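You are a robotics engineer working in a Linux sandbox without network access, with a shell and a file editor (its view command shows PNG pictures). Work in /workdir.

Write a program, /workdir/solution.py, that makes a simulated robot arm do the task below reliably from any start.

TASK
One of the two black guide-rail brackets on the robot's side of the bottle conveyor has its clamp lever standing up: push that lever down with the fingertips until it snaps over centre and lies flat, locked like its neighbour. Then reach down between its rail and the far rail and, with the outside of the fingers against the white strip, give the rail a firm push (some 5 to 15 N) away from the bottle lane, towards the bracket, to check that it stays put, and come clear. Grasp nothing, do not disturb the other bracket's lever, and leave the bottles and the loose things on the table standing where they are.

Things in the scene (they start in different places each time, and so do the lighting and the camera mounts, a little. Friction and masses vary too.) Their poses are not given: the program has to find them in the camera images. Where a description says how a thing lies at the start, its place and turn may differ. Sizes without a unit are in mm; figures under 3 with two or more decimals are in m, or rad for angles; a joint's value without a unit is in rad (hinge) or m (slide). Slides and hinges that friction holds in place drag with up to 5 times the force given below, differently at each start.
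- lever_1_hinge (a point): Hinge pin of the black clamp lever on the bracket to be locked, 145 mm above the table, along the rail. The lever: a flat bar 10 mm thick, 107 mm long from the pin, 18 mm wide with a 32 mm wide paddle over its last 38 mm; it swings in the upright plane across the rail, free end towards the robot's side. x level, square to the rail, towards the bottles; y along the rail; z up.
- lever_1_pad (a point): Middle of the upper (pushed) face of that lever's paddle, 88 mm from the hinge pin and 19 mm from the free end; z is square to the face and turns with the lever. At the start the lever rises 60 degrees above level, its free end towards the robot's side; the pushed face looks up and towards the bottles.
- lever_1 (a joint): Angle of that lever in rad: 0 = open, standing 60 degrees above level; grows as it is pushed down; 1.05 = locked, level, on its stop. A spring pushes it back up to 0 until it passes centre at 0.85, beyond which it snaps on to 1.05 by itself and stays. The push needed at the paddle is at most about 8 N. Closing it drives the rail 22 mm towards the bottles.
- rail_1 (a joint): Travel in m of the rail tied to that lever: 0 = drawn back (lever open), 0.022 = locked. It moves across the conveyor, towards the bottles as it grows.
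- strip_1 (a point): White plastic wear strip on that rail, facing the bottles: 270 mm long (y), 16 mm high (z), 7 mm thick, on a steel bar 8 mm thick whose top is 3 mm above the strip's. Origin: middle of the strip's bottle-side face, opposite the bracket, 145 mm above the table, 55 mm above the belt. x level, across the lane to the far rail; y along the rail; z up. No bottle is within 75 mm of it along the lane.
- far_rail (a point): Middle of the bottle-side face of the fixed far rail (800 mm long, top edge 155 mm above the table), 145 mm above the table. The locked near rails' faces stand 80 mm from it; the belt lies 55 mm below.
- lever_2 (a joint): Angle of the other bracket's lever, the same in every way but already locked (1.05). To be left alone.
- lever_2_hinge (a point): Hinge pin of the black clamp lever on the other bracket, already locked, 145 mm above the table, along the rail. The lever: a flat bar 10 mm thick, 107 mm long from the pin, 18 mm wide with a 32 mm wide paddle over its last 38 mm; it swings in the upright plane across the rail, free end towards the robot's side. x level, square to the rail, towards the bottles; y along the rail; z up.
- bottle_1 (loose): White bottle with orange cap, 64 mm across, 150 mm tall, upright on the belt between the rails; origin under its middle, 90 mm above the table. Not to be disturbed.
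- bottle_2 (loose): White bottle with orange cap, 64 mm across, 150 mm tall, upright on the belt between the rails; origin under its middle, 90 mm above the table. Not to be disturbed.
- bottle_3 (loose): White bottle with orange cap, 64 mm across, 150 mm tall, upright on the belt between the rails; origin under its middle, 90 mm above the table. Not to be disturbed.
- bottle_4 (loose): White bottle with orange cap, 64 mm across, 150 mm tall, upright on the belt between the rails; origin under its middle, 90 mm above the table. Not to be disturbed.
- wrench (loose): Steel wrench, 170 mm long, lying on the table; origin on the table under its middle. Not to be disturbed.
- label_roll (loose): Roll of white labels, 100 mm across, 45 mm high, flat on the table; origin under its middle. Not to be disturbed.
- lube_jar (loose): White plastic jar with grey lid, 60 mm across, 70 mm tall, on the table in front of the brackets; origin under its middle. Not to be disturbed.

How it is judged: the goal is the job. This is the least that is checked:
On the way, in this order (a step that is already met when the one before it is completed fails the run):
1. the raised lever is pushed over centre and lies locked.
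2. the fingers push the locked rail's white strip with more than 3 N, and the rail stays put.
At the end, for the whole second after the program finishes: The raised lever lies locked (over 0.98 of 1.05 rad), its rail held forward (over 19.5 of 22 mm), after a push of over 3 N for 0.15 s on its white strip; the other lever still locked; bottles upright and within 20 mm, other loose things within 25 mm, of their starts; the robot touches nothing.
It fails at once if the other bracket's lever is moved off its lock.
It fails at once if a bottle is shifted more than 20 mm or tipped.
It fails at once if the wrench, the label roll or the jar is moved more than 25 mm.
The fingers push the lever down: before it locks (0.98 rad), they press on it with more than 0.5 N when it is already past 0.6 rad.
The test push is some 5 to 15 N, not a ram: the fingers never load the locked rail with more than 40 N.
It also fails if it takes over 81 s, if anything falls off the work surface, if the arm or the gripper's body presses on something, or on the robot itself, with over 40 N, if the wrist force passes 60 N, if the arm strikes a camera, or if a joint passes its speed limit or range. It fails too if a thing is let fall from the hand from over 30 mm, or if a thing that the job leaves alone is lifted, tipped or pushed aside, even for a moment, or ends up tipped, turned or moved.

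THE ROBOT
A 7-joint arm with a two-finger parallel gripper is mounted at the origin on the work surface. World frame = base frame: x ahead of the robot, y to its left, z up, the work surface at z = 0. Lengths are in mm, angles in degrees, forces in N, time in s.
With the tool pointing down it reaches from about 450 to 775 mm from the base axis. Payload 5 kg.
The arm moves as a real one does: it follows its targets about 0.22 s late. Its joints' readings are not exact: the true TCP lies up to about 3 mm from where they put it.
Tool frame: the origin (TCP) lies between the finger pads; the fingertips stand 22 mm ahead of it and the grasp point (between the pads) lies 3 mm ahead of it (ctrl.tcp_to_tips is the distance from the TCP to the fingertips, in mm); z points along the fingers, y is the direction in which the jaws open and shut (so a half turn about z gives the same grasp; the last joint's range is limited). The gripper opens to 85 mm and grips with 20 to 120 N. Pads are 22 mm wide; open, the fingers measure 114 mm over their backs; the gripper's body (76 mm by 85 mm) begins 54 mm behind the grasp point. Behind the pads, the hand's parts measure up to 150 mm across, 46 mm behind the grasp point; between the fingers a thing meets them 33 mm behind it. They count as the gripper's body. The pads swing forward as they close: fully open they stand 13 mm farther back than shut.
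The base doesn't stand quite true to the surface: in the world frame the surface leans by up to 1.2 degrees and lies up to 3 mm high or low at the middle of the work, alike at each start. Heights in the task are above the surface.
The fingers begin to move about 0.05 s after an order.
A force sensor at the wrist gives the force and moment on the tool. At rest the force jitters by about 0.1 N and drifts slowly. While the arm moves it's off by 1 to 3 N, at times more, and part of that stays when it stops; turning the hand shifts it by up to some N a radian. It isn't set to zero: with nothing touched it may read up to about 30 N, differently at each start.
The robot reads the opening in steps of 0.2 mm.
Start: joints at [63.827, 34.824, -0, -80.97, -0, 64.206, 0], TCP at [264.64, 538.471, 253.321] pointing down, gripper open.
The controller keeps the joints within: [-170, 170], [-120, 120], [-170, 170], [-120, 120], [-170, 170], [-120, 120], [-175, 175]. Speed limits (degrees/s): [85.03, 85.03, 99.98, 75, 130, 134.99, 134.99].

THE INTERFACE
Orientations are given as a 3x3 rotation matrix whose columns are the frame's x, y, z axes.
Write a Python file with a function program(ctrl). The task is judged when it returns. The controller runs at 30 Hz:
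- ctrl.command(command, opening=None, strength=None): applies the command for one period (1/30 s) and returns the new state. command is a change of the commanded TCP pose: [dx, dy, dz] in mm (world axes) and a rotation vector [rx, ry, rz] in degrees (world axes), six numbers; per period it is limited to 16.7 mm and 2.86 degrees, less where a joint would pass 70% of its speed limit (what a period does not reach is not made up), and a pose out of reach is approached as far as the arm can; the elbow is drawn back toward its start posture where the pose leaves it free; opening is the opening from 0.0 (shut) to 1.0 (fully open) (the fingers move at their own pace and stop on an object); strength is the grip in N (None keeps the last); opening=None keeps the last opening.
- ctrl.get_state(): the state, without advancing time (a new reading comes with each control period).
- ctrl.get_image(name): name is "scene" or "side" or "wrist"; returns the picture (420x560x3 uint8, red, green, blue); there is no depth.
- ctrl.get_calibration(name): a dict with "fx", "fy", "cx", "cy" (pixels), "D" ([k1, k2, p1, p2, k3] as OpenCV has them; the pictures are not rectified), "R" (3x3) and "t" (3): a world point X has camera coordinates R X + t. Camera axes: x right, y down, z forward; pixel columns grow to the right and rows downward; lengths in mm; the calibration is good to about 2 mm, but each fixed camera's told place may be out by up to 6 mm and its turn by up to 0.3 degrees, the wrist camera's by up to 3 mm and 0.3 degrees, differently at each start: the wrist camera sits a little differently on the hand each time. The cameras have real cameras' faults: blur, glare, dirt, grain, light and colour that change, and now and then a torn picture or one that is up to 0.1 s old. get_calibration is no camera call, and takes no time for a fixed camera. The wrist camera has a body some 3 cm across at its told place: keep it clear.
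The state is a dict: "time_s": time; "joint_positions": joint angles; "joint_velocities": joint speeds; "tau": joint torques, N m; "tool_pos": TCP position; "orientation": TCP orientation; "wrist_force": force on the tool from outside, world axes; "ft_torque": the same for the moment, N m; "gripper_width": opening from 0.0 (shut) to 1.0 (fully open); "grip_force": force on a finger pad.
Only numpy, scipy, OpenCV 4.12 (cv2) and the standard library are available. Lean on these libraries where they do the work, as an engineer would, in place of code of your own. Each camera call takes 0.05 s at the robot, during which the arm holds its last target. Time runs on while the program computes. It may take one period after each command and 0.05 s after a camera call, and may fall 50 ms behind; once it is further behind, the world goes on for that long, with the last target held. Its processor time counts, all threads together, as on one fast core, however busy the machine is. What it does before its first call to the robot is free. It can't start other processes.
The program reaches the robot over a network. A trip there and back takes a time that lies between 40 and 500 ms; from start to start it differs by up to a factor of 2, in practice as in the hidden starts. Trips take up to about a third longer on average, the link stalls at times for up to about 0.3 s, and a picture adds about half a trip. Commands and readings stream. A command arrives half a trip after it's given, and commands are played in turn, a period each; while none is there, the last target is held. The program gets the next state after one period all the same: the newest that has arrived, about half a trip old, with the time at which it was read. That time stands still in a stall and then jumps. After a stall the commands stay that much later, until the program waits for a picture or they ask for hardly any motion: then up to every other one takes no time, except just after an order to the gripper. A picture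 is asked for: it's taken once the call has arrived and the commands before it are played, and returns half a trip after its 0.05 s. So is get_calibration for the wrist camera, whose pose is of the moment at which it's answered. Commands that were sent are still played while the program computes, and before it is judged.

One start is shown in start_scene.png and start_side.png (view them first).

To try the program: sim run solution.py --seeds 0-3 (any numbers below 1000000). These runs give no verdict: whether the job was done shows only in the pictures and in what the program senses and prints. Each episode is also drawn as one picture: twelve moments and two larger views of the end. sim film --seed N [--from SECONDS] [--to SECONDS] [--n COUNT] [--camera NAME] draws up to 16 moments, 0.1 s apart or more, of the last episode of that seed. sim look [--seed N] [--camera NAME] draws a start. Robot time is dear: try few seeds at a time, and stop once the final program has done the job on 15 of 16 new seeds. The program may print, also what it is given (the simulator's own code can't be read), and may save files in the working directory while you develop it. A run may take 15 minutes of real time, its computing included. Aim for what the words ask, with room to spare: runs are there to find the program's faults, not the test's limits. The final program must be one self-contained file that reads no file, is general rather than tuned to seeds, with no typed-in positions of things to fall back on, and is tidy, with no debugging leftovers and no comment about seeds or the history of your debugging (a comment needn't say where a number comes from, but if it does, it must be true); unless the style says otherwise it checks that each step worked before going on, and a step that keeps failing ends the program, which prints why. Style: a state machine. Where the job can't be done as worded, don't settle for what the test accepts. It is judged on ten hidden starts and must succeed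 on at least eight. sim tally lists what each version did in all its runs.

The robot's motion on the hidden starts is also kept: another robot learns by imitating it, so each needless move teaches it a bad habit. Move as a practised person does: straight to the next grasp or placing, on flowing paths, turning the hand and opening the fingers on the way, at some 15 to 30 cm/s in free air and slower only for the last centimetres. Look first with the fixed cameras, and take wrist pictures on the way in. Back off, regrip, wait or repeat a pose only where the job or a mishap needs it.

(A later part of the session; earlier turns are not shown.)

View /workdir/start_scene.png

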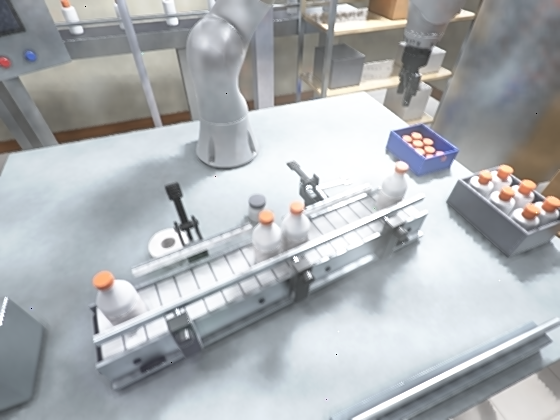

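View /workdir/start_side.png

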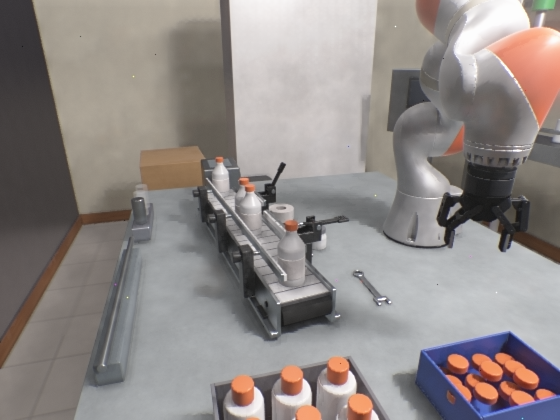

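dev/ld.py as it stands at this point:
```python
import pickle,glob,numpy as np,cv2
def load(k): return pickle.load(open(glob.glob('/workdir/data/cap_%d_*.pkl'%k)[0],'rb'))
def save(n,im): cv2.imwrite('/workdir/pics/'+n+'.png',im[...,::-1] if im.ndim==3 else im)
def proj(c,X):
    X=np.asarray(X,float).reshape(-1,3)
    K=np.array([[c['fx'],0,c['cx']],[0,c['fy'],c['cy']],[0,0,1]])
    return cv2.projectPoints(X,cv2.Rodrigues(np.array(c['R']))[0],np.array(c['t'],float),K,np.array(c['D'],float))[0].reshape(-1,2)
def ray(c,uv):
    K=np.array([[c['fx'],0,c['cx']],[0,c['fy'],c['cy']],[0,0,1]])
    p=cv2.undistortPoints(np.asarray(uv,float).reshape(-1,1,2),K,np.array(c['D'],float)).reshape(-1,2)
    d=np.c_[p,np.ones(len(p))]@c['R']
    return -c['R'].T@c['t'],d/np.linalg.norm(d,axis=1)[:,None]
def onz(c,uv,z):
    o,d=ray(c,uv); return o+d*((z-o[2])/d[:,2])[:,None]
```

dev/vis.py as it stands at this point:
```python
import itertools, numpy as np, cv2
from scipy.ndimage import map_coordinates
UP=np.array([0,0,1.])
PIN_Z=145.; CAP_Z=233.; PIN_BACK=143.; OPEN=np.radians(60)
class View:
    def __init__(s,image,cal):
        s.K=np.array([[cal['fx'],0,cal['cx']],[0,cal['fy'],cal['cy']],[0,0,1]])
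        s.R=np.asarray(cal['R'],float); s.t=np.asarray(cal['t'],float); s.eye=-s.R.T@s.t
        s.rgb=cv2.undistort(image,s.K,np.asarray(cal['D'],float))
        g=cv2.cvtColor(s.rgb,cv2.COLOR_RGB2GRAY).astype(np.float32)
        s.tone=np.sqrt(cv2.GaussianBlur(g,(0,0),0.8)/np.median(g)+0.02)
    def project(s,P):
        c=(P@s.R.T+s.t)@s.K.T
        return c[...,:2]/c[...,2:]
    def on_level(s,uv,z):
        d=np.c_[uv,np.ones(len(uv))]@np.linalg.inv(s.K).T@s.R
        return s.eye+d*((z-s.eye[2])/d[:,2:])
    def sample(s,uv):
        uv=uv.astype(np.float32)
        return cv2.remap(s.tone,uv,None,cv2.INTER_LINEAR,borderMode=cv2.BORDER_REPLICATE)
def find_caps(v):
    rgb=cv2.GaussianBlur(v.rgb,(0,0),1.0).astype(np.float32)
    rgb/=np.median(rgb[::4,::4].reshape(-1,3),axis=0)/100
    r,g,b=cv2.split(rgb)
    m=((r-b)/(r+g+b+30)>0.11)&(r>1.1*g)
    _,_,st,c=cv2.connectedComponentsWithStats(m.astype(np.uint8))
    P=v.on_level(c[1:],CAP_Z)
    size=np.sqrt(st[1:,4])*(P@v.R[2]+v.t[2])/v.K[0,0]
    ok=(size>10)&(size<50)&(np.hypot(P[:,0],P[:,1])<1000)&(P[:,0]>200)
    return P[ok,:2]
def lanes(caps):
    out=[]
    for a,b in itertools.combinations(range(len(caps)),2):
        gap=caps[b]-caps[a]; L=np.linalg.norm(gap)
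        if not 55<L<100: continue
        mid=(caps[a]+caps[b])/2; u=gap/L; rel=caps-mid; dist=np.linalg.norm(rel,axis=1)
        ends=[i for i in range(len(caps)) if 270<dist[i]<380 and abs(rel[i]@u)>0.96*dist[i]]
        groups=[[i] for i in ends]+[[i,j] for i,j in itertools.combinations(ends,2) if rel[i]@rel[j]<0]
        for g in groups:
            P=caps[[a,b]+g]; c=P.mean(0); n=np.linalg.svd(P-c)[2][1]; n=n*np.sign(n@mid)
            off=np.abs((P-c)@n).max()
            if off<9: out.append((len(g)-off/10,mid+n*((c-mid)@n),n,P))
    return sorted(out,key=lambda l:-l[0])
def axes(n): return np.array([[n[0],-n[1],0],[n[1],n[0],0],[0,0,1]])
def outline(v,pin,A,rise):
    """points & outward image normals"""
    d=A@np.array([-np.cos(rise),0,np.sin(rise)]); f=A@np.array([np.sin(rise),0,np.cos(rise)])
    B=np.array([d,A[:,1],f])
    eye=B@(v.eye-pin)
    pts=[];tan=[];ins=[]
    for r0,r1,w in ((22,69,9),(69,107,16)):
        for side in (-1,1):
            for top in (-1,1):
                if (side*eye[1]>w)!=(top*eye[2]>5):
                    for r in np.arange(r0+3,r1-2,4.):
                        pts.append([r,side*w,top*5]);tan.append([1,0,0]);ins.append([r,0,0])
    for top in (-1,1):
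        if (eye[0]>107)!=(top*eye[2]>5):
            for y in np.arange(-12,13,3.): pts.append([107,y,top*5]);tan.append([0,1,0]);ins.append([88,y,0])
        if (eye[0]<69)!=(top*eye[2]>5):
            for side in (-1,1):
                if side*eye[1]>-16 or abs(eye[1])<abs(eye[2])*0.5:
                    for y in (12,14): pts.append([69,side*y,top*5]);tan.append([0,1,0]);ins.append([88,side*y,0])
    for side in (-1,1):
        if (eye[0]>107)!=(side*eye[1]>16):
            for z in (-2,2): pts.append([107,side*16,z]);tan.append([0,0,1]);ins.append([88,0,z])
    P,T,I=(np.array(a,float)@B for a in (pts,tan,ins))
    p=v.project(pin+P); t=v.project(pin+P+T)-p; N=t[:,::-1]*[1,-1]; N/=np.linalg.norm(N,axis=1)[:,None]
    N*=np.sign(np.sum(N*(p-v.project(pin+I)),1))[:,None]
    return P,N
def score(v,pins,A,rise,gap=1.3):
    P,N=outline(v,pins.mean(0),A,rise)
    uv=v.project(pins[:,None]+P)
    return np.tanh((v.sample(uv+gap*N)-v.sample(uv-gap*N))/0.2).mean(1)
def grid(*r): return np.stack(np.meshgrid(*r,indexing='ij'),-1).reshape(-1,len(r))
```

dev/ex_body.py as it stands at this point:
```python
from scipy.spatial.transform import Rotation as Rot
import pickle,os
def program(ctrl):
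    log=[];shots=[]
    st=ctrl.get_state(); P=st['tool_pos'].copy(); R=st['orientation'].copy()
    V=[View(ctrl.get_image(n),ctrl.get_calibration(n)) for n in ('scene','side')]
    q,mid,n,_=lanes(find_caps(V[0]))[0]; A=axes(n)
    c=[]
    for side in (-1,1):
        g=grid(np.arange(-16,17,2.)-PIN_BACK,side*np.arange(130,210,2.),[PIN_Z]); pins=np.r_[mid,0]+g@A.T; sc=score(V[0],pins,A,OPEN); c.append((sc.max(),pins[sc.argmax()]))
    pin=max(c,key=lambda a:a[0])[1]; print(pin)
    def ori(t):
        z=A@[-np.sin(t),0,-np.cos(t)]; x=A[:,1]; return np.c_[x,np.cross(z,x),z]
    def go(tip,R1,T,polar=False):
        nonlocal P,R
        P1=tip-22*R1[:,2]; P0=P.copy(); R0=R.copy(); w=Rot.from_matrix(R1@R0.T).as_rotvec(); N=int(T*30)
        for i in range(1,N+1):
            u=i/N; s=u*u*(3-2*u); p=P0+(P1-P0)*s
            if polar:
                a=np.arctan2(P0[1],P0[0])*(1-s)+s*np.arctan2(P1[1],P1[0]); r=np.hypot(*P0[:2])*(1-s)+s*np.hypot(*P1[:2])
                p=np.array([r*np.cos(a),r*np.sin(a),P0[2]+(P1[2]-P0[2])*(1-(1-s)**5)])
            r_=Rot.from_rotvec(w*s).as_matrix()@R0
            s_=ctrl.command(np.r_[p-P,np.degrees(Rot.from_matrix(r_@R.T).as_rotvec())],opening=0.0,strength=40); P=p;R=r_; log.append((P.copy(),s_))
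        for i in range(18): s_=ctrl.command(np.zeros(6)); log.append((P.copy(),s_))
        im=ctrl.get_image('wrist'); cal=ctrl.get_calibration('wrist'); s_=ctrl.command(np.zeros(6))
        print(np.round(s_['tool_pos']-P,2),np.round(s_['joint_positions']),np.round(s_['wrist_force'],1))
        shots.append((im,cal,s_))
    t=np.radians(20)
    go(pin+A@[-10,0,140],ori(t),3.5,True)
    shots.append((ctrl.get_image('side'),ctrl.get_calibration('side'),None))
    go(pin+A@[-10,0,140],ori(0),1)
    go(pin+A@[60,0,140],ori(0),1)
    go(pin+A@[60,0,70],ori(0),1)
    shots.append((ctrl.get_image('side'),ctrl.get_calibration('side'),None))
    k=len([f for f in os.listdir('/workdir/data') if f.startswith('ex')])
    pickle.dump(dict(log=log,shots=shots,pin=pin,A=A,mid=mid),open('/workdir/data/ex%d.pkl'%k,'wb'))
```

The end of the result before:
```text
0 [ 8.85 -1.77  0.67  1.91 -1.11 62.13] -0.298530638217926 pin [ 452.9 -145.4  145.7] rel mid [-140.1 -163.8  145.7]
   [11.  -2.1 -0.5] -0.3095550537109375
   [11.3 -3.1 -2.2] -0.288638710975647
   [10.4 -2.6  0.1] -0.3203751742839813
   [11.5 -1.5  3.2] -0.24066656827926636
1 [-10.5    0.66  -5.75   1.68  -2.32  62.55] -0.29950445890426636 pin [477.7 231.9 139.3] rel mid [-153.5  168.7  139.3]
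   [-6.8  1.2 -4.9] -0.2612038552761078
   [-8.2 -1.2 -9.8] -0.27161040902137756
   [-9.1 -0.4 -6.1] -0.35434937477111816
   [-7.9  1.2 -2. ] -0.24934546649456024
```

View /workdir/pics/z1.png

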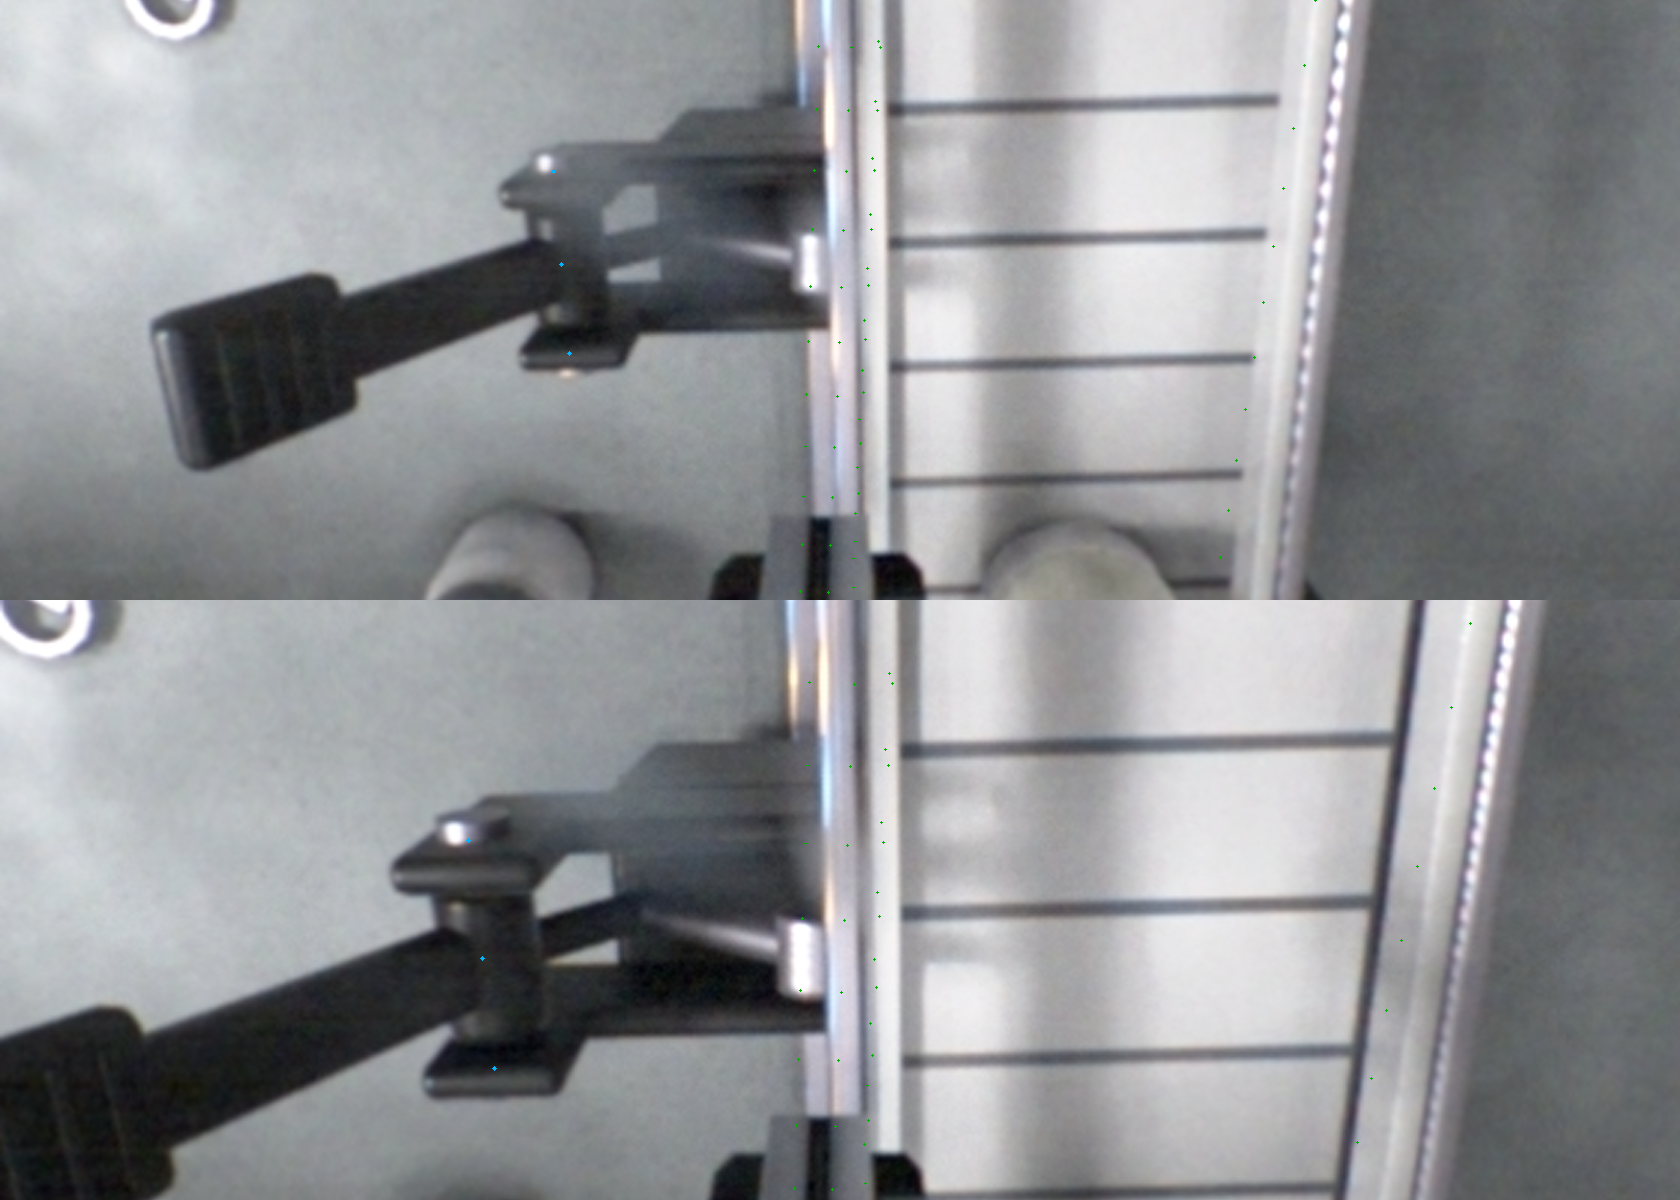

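```bash
cd /workdir/dev; python3 - <<'E'
s=open('vis.py').read()
s=s[:s.index('def outline')]+'''
RND=2.5
def lever_axes(A,rise):
    c,s=np.cos(rise),np.sin(rise)
    return A@np.array([[-c,0,s],[0,1,0],[s,0,c]])
def outline(v,pin,A,rise):
    B=lever_axes(A,rise); parts=[]
    for r0,r1,w in ((0,80,9),(69,107,16)):
        C=grid([r0+RND,r1-RND],[RND-w,w-RND],[RND-5,5-RND])
        uv=v.project(pin+C@B.T).astype(np.float32); k=cv2.convexHull(uv,returnPoints=False).ravel()
        parts.append((C[k],uv[k]))
    rim=RND*v.K[0,0]/(v.R[2]@(pin+70*B[:,0])+v.t[2])
    P=[];N=[]
    for (C,uv),(_,other) in zip(parts,parts[::-1]):
        for i in range(len(C)):
            e=uv[i]-uv[i-1]; L=np.linalg.norm(e)
            if L<1e-3: continue
            n=np.array([e[1],-e[0]])/L; n*=np.sign(n@(uv[i]-uv.mean(0)))
            cnt=int(np.ceil(L/(1.2*rim)))
            for f in (np.arange(cnt)+.5)/cnt:
                p=C[i-1]+f*(C[i]-C[i-1]); q=uv[i-1]+f*e+rim*n
                if p[0]>25 and cv2.pointPolygonTest(other,(float(q[0]),float(q[1])),True)<-1.5*rim:
                    P.append(B@p);N.append(n)
    return np.array(P),np.array(N),rim
def score(v,pins,A,rise,gap=1.3,soft=0.25):
    P,N,rim=outline(v,pins.mean(0),A,rise)
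    uv=v.project(pins[:,None]+P)+rim*N
    return np.tanh((v.sample(uv+gap*N)-v.sample(uv-gap*N))/soft).mean(1)
def grid(*r): return np.stack(np.meshgrid(*r,indexing='ij'),-1).reshape(-1,len(r)).astype(float)
def sight(v,pin,A,rise,reach):
    los=pin+lever_axes(A,rise)[:,0]*80-v.eye; dist=np.linalg.norm(los); los/=dist
    E=np.linalg.svd(los[None])[2][1:]; px=dist/v.K[0,0]
    for half,step,gap in ((reach,max(px,1.5),max(1.3,2.0/px)),(2.5,.25,max(1.3,1.2/px))):
        r=np.arange(-half,half+1e-6,step); pins=pin+grid(r,r)@E; s=score(v,pins,A,rise,gap); pin=pins[s.argmax()]
    return pin,los,s.max()
def fuse(rays,zs=5.):
    H=np.diag([0,0,1/zs**2]); b=H@[0,0,PIN_Z]
    for (p,los,_),sg in rays:
        W=(np.eye(3)-np.outer(los,los))/sg**2; H=H+W; b=b+W@p
    return np.linalg.solve(H,b)
'''
open('vis.py','w').write(s)
E
cat > ex_body.py <<'E'
from scipy.spatial.transform import Rotation as Rot
import pickle,os
def program(ctrl):
    log=[];shots={};tag=['']
    st=ctrl.get_state(); P=st['tool_pos'].copy(); R=st['orientation'].copy()
    def shot(name,cam):
        im=ctrl.get_image(cam); cal=ctrl.get_calibration(cam); shots[name]=(im,cal,ctrl.get_state()); return View(im,cal)
    V=[shot(n,n) for n in ('scene','side')]
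    q,mid,n,_=lanes(find_caps(V[0]))[0]; A=axes(n)
    c=[]
    for side in (-1,1):
        g=grid(np.arange(-16,17,2.)-145,side*np.arange(130,210,2.),[PIN_Z]); pins=np.r_[mid,0]+g@A.T; sc=score(V[0],pins,A,OPEN); c.append((sc.max(),pins[sc.argmax()]))
    pin=max(c,key=lambda a:a[0])[1]
    rays=[(sight(V[0],pin,A,OPEN,4),4.5),(sight(V[1],pin,A,OPEN,20),5)]; pin=fuse(rays); print(pin,[r[0][2] for r in rays])
    def ori(t):
        z=A@[-np.sin(t),0,-np.cos(t)]; x=A[:,1]; return np.c_[x,np.cross(z,x),z]
    def step(p,r_):
        nonlocal P,R
        s_=ctrl.command(np.r_[p-P,np.degrees(Rot.from_matrix(r_@R.T).as_rotvec())],opening=0.0,strength=40); P=p;R=r_; log.append((tag[0],P.copy(),s_)); return s_
    def wait(n): return np.mean([step(P,R)['wrist_force'] for i in range(n)][-4:],0)
    def go(tip,R1,T,polar=False):
        P1=tip-22*R1[:,2]; P0=P.copy(); R0=R.copy(); w=Rot.from_matrix(R1@R0.T).as_rotvec(); N=int(T*30)
        for i in range(1,N+1):
            u=i/N; s=u*u*(3-2*u); p=P0+(P1-P0)*s
            if polar:
                a=np.arctan2(P0[1],P0[0])*(1-s)+s*np.arctan2(P1[1],P1[0]); r=np.hypot(*P0[:2])*(1-s)+s*np.hypot(*P1[:2])
                p=np.array([r*np.cos(a),r*np.sin(a),P0[2]+(P1[2]-P0[2])*(1-(1-s)**5)])
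            step(p,Rot.from_rotvec(w*s).as_matrix()@R0)
    def probe(d,v,F,maxd):
        f0=wait(20)
        for i in range(int(maxd/v*30)):
            s=step(P+d*v/30,R)
            if (f0-s['wrist_force'])@d>F: break
        f=wait(25); s=ctrl.get_state(); tip=s['tool_pos']+22*R[:,2]
        print(tag[0],'F',(A.T@(f-f0)).round(1),'tip',(A.T@(tip-pin)).round(1),'cmd-act',(A.T@(P-s['tool_pos'])).round(2))
    t=np.radians(20)
    go(pin+A@[-10,0,135],ori(t),3.5,True); wait(10)
    v=shot('w1','wrist'); rays.append((sight(v,pin,A,OPEN,16),1.5)); pin=fuse(rays); print(pin,rays[-1][0][2])
    def arc(a): return pin+lever_axes(A,a)@[85,0,5+10*abs(np.sin(a-t))]
    tag[0]='app'; go(arc(np.radians(70)),R,1); wait(10); tag[0]='arc'
    for a in np.linspace(70,6,90): step(arc(np.radians(a))-22*R[:,2],R)
    tag[0]='stop'; probe(-UP,3,3,22)
    tag[0]='up'; go(pin+A@[-40,0,60],ori(t/2),1); wait(10); shot('w2','wrist')
    go(pin+A@[40,0,60],ori(0),1); wait(10); shot('w3','wrist')
    go(pin+A@[135,0,45],ori(0),1); go(pin+A@[133,0,-10],ori(0),1); shot('w4','wrist');shot('s4','side')
    tag[0]='strip'; probe(-A[:,0],2.5,4,28); shot('w5','wrist')
    tag[0]='out'; go(pin+A@[133,0,-10],ori(0),.5);go(pin+A@[133,0,80],ori(0),1)
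    k=len([f for f in os.listdir('/workdir/data') if f.startswith('ex')])
    pickle.dump(dict(log=log,shots=shots,pin=pin,A=A,mid=mid,rays=rays),open('/workdir/data/ex%d.pkl'%k,'wb'))
E
cat vis.py ex_body.py > ex.py; cd ..; sim run dev/ex.py --seeds 0-0; cd dev; cat > lg.py <<'E'
from ld import *; import sys
d=pickle.load(open('../data/ex%s.pkl'%sys.argv[1],'rb')); A=d['A'];pin=d['pin']; f0=None
for t,p,s in d['log'][::4]:
    if t in('arc','stop','strip'):
        if f0 is None: f0=s['wrist_force']
        z=22*s['orientation'][:,2]
        print(t,round(s['time_s'],2),(A.T@(p+z-pin)).round(1),(A.T@(s['tool_pos']+z-pin)).round(2),(A.T@(s['wrist_force']-f0)).round(1))
s=[a[0] for n,a in d['shots'].items() if n not in('scene','side')]; save('z',np.vstack([np.hstack(s[:3]),np.hstack(s[3:])]))
E
python3 lg.py 2
```

View /workdir/pics/z.png

```text
seed 0: ran (32.07 s)
  peaks (forces smoothed over 0.04 s; joint_speed as a share of its limit): {'wrist_N': 20.93, 'joint_speed': 0.39}
  printed:
    [ 453.12287684 -142.87646671  144.58603292] [np.float32(0.8332315), np.float32(0.90189964)]
    [ 454.73142452 -145.36873192  144.79995055] 0.7905961
    stop F [ 0.3  0.4 20.8] tip [-83.7  -0.    8.3] cmd-act [-0.09  0.03 -0.43]
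    strip F [16.2 -0.4 -9.3] tip [118.   -0.   -9.9] cmd-act [-1.15  0.02 -0.14]
seed 0 drawn, picture: /workdir/pics/film_15_0.png
1 run
arc 6.41 [-18.3  -0.   84. ] [-1.702e+01  4.000e-02  8.578e+01] [0. 0. 0.]
arc 6.54 [-22.8  -0.   82.8] [-1.714e+01 -3.000e-02  8.469e+01] [-0.2 -0.1  0.2]
arc 6.67 [-27.2  -0.   81.4] [-1.723e+01 -4.000e-02  8.431e+01] [0.2 0.1 0.4]
arc 6.81 [-31.6  -0.   79.7] [-1.905e+01 -1.000e-02  8.375e+01] [ 0.2 -0.2  0. ]
arc 6.94 [-35.9  -0.   77.8] [-2.248e+01 -5.000e-02  8.282e+01] [0.1 0.1 0.5]
arc 7.08 [-40.1  -0.   75.7] [-2.657e+01 -3.000e-02  8.152e+01] [0.  0.  0.5]
arc 7.21 [-44.2  -0.   73.3] [-3.084e+01 -3.000e-02  7.992e+01] [-0.1  0.2  0.2]
arc 7.34 [-48.1  -0.   70.7] [-3.481e+01 -4.000e-02  7.812e+01] [ 5.8 -0.7  3.3]
arc 7.47 [-51.9  -0.   67.9] [-38.81  -0.14  76.03] [ 6.7 -1.4  2.3]
arc 7.61 [-55.6  -0.   64.9] [-42.78  -0.17  73.7 ] [ 8.1 -2.7  1.5]
arc 7.74 [-59.   -0.   61.7] [-46.64  -0.26  71.15] [ 9.1 -3.7  1.4]
arc 7.88 [-62.4  -0.   58.2] [-50.38  -0.32  68.39] [10.5 -4.8  1.3]
arc 8.01 [-65.5  -0.   54.6] [-54.01  -0.38  65.42] [10.2 -5.7  1.6]
arc 8.14 [-68.4  -0.   50.9] [-57.52  -0.35  62.23] [ 9.5 -5.5  2.7]
arc 8.28 [-71.1  -0.   46.9] [-60.89  -0.37  58.86] [ 9.9 -5.1  3.2]
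arc 8.41 [-73.6  -0.   42.9] [-64.05  -0.38  55.31] [ 8.9 -5.3  3.6]
arc 8.54 [-75.8  -0.   38.7] [-67.06  -0.34  51.57] [ 8.4 -4.8  3.6]
arc 8.68 [-77.9  -0.   34.3] [-69.93  -0.31  47.64] [ 7.5 -4.9  3.4]
arc 8.81 [-79.4  -0.   30.7] [-72.52  -0.29  43.61] [ 6.3 -3.9  3.4]
arc 8.94 [-80.7  -0.   27.2] [-74.89  -0.24  39.44] [ 4.7 -3.8  3.2]
arc 9.07 [-81.9  -0.   23.6] [-77.01  -0.19  35.31] [ 3.8 -3.   3.4]
arc 9.21 [-82.9  -0.   20. ] [-78.67  -0.18  31.54] [ 2.9 -2.5  2.3]
arc 9.34 [-83.7  -0.   16.3] [-80.2   -0.14  27.88] [ 2.3 -0.8  1.8]
stop 9.47 [-83.8  -0.   16.3] [-81.49  -0.1   24.23] [ 1.  -0.6  1.1]
stop 9.61 [-83.8  -0.   16.3] [-8.264e+01 -2.000e-02  2.056e+01] [ 0.5 -0.2  0.7]
stop 9.74 [-83.8  -0.   16.3] [-8.342e+01 -4.000e-02  1.783e+01] [-0.1 -0.1 -0. ]
stop 9.88 [-83.8  -0.   16.3] [-8.369e+01 -4.000e-02  1.675e+01] [-0.  -0.   0.2]
stop 10.01 [-83.8  -0.   16.3] [-8.372e+01 -4.000e-02  1.643e+01] [-0.  -0.2  0.3]
stop 10.14 [-83.8  -0.   15.9] [-8.376e+01 -3.000e-02  1.630e+01] [-0.1 -0.   0.4]
stop 10.28 [-83.8  -0.   15.5] [-8.377e+01 -2.000e-02  1.626e+01] [ 0.1 -0.2  0.5]
stop 10.41 [-83.8  -0.   15.1] [-8.376e+01 -2.000e-02  1.614e+01] [-0.1 -0.1  0.4]
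stop 10.54 [-83.8  -0.   14.7] [-8.374e+01 -3.000e-02  1.588e+01] [ 0.1 -0.   0.4]
stop 10.68 [-83.8  -0.   14.3] [-8.374e+01 -3.000e-02  1.551e+01] [ 0.1 -0.1  0.5]
stop 10.81 [-83.8  -0.   13.9] [-8.378e+01 -3.000e-02  1.510e+01] [-0.  -0.2  0.4]
stop 10.94 [-83.8  -0.   13.5] [-83.75  -0.    14.73] [ 0.1 -0.1  0.3]
stop 11.07 [-83.8  -0.   13.1] [-8.372e+01 -4.000e-02  1.434e+01] [-0.1  0.   0.1]
stop 11.21 [-83.8  -0.   12.7] [-8.376e+01 -2.000e-02  1.393e+01] [-0.1  0.1 -0. ]
stop 11.34 [-83.8  -0.   12.3] [-8.374e+01 -2.000e-02  1.350e+01] [-0.2  0.  -0. ]
stop 11.47 [-83.8  -0.   11.9] [-8.375e+01 -4.000e-02  1.312e+01] [-0.1 -0.1 -0.2]
stop 11.61 [-83.8  -0.   11.5] [-8.378e+01 -3.000e-02  1.272e+01] [-0.2 -0.   0.1]
stop 11.74 [-83.8  -0.   11.1] [-8.376e+01 -3.000e-02  1.234e+01] [ 0.1 -0.2  0.2]
stop 11.88 [-83.8  -0.   10.7] [-8.375e+01 -3.000e-02  1.193e+01] [-0.  -0.2  0.1]
stop 12.01 [-83.8  -0.   10.3] [-8.375e+01 -4.000e-02  1.152e+01] [ 0.2 -0.2 -0. ]
stop 12.14 [-83.8  -0.    9.9] [-8.375e+01 -4.000e-02  1.112e+01] [0.2 0.  0.1]
stop 12.28 [-83.8  -0.    9.5] [-8.375e+01 -3.000e-02  1.071e+01] [-0.   0.1  0.1]
stop 12.41 [-83.8  -0.    9.1] [-8.374e+01 -1.000e-02  1.032e+01] [-0.3  0.2  0.2]
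stop 12.54 [-83.8  -0.    8.7] [-8.376e+01 -2.000e-02  9.920e+00] [0.1 0.2 0.3]
stop 12.68 [-83.8  -0.    8.3] [-8.374e+01 -4.000e-02  9.510e+00] [0.  0.1 0.2]
stop 12.81 [-83.8  -0.    7.9] [-8.373e+01 -2.000e-02  9.190e+00] [0.4 0.5 4.2]
stop 12.94 [-83.8  -0.    7.9] [-8.373e+01 -3.000e-02  8.870e+00] [0.4 0.2 9.4]
stop 13.07 [-83.8  -0.    7.9] [-8.367e+01 -3.000e-02  8.610e+00] [ 0.8  0.3 14.7]
stop 13.21 [-83.8  -0.    7.9] [-8.365e+01 -4.000e-02  8.410e+00] [ 0.7  0.3 18.9]
stop 13.34 [-83.8  -0.    7.9] [-8.368e+01 -5.000e-02  8.330e+00] [ 0.3  0.4 20.5]
stop 13.47 [-83.8  -0.    7.9] [-8.368e+01 -6.000e-02  8.310e+00] [ 0.2  0.3 21. ]
stop 13.61 [-83.8  -0.    7.9] [-8.363e+01 -4.000e-02  8.310e+00] [ 0.3  0.5 21.2]
strip 20.47 [133.  -0. -10.] [133.    -0.   -10.03] [ 0.1  0.  -0.3]
strip 20.6 [133.  -0. -10.] [ 1.3299e+02 -3.0000e-02 -1.0000e+01] [ 0.2  0.1 -0.2]
strip 20.73 [133.  -0. -10.] [ 1.33e+02 -5.00e-02 -1.00e+01] [ 0.1  0.3 -0.3]
strip 20.87 [133.  -0. -10.] [ 1.3299e+02 -4.0000e-02 -9.9900e+00] [ 0.1  0.2 -0.3]
strip 21.0 [133.  -0. -10.] [ 1.3303e+02 -1.0000e-02 -9.9900e+00] [ 0.1  0.1 -0.2]
strip 21.13 [132.8  -0.  -10. ] [ 1.3302e+02 -6.0000e-02 -1.0000e+01] [ 0.2  0.2 -0.4]
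strip 21.27 [132.4  -0.  -10. ] [ 1.3302e+02 -3.0000e-02 -1.0010e+01] [ 0.1  0.3 -0.3]
strip 21.4 [132.1  -0.  -10. ] [ 1.3298e+02 -7.0000e-02 -1.0000e+01] [ 0.2  0.3 -0.2]
strip 21.53 [131.8  -0.  -10. ] [ 1.3277e+02 -7.0000e-02 -1.0000e+01] [-0.   0.3 -0.3]
strip 21.67 [131.4  -0.  -10. ] [ 1.3246e+02 -3.0000e-02 -1.0030e+01] [ 0.2  0.3 -0.6]
strip 21.8 [131.1  -0.  -10. ] [ 1.3212e+02 -7.0000e-02 -1.0020e+01] [ 0.3  0.3 -0.4]
strip 21.93 [130.8  -0.  -10. ] [ 1.3184e+02 -4.0000e-02 -9.9900e+00] [ 0.2  0.2 -0. ]
strip 22.07 [130.4  -0.  -10. ] [ 1.3147e+02 -1.0000e-02 -9.9900e+00] [ 0.3  0.2 -0.1]
strip 22.2 [130.1  -0.  -10. ] [ 1.3114e+02 -4.0000e-02 -1.0030e+01] [ 0.2  0.2 -0.4]
strip 22.33 [129.8  -0.  -10. ] [ 1.3081e+02 -5.0000e-02 -1.0020e+01] [ 0.2  0.3 -0.3]
strip 22.47 [129.4  -0.  -10. ] [ 1.3049e+02 -4.0000e-02 -1.0000e+01] [ 0.   0.2 -0.4]
strip 22.6 [129.1  -0.  -10. ] [ 1.3012e+02 -4.0000e-02 -1.0030e+01] [ 0.   0.2 -0.3]
strip 22.73 [128.7  -0.  -10. ] [ 1.2978e+02 -2.0000e-02 -1.0040e+01] [ 0.   0.2 -0.3]
strip 22.87 [128.4  -0.  -10. ] [ 1.2949e+02 -1.0000e-02 -1.0020e+01] [ 0.4  0.5 -0.4]
strip 23.0 [128.1  -0.  -10. ] [ 1.2914e+02 -4.0000e-02 -1.0000e+01] [ 0.1  0.  -0.3]
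strip 23.13 [127.8  -0.  -10. ] [ 1.288e+02 -4.000e-02 -1.002e+01] [ 0.3  0.  -0.2]
strip 23.27 [127.4  -0.  -10. ] [ 1.2848e+02 -2.0000e-02 -9.9900e+00] [ 0.1  0.1 -0.4]
strip 23.4 [127.1  -0.  -10. ] [ 1.2818e+02 -4.0000e-02 -1.0000e+01] [ 0.1  0.1 -0.3]
strip 23.53 [126.8  -0.  -10. ] [ 1.2782e+02 -2.0000e-02 -1.0010e+01] [ 0.1  0.3 -0.4]
strip 23.67 [126.4  -0.  -10. ] [ 1.2745e+02 -2.0000e-02 -1.0040e+01] [-0.1 -0.1 -0.5]
strip 23.8 [126.1  -0.  -10. ] [ 1.2713e+02 -3.0000e-02 -1.0020e+01] [ 0.2  0.  -0.3]
strip 23.93 [125.8  -0.  -10. ] [ 1.2683e+02 -4.0000e-02 -1.0010e+01] [ 0.3  0.  -0.6]
strip 24.07 [125.4  -0.  -10. ] [ 1.2644e+02 -3.0000e-02 -1.0050e+01] [ 0.   0.1 -0.6]
strip 24.2 [125.1  -0.  -10. ] [ 1.2616e+02 -3.0000e-02 -1.0020e+01] [ 0.3  0.  -0.4]
strip 24.33 [124.8  -0.  -10. ] [ 1.2582e+02 -3.0000e-02 -1.0000e+01] [ 0.3 -0.2 -0.3]
strip 24.47 [124.4  -0.  -10. ] [ 1.255e+02 -2.000e-02 -9.990e+00] [ 0.1 -0.1 -0.3]
strip 24.6 [124.1  -0.  -10. ] [ 1.2514e+02 -3.0000e-02 -1.0020e+01] [ 0.2  0.1 -0.2]
strip 24.73 [123.7  -0.  -10. ] [ 1.2478e+02 -4.0000e-02 -1.0040e+01] [-0.2  0.  -0.2]
strip 24.87 [123.4  -0.  -10. ] [ 1.2448e+02 -3.0000e-02 -9.9900e+00] [ 0.   0.1 -0.4]
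strip 25.0 [123.1  -0.  -10. ] [ 1.2412e+02 -4.0000e-02 -1.0030e+01] [-0.1  0.  -0.4]
strip 25.13 [122.8  -0.  -10. ] [ 1.238e+02 -3.000e-02 -1.000e+01] [ 0.1  0.1 -0.4]
strip 25.27 [122.4  -0.  -10. ] [ 1.2348e+02 -5.0000e-02 -1.0010e+01] [ 0.1 -0.1 -0.5]
strip 25.4 [122.1  -0.  -10. ] [ 1.2316e+02 -2.0000e-02 -9.9900e+00] [ 0.2  0.  -0.4]
strip 25.53 [121.8  -0.  -10. ] [ 1.2281e+02 -1.0000e-02 -1.0040e+01] [ 0.1  0.  -0.3]
strip 25.67 [121.4  -0.  -10. ] [ 1.2249e+02 -4.0000e-02 -9.9900e+00] [ 0.2  0.  -0.3]
strip 25.8 [121.1  -0.  -10. ] [ 1.2214e+02 -1.0000e-02 -1.0040e+01] [-0.  -0.  -0.3]
strip 25.93 [120.8  -0.  -10. ] [ 1.2183e+02 -3.0000e-02 -1.0010e+01] [ 0.2 -0.1 -0.2]
strip 26.07 [120.4  -0.  -10. ] [ 1.2148e+02 -2.0000e-02 -1.0020e+01] [ 0.2 -0.   0.1]
strip 26.2 [120.1  -0.  -10. ] [ 1.2115e+02 -2.0000e-02 -1.0000e+01] [ 0.  -0.2 -0.4]
strip 26.33 [119.8  -0.  -10. ] [ 1.2084e+02 -1.0000e-02 -9.9900e+00] [ 0.2 -0.1 -0.4]
strip 26.47 [119.4  -0.  -10. ] [ 1.2049e+02 -4.0000e-02 -9.9700e+00] [ 0.3 -0.1 -0.3]
strip 26.6 [119.1  -0.  -10. ] [ 1.2012e+02 -5.0000e-02 -1.0050e+01] [-0.1 -0.2 -0.3]
strip 26.73 [118.8  -0.  -10. ] [ 1.1981e+02 -4.0000e-02 -9.9800e+00] [ 0.1 -0.2 -0.5]
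strip 26.87 [118.4  -0.  -10. ] [ 1.1948e+02 -3.0000e-02 -1.0000e+01] [-0.1 -0.2 -0.5]
strip 26.92 [118.1  -0.  -10. ] [ 1.1934e+02 -1.0000e-02 -1.0010e+01] [ 0.1 -0.1 -0.5]
strip 27.13 [117.8  -0.  -10. ] [ 1.1884e+02 -3.0000e-02 -9.9900e+00] [ 0.8 -0.1 -0.6]
strip 27.27 [117.4  -0.  -10. ] [ 1.1876e+02 -7.0000e-02 -9.9500e+00] [ 2.   0.1 -1. ]
strip 27.4 [117.1  -0.  -10. ] [ 1.1869e+02 -3.0000e-02 -9.9500e+00] [ 3.1 -0.  -1.6]
strip 27.53 [116.9  -0.  -10. ] [ 1.1854e+02 -3.0000e-02 -9.9800e+00] [ 5.   0.  -2.5]
strip 27.67 [116.9  -0.  -10. ] [ 1.1846e+02 -3.0000e-02 -9.9400e+00] [ 7.3 -0.1 -4. ]
strip 27.8 [116.9  -0.  -10. ] [ 1.1834e+02 -2.0000e-02 -9.9100e+00] [10.2 -0.1 -5.6]
strip 27.93 [116.9  -0.  -10. ] [ 1.1823e+02 -2.0000e-02 -9.8500e+00] [12.8 -0.3 -7.3]
strip 28.07 [116.9  -0.  -10. ] [ 1.1812e+02 -1.0000e-02 -9.8600e+00] [15.3 -0.3 -8.8]
strip 28.2 [116.9  -0.  -10. ] [118.1   -0.    -9.82] [16.1 -0.3 -9.6]
strip 28.33 [116.9  -0.  -10. ] [ 1.1806e+02 -3.0000e-02 -9.8600e+00] [16.5 -0.2 -9.6]
```

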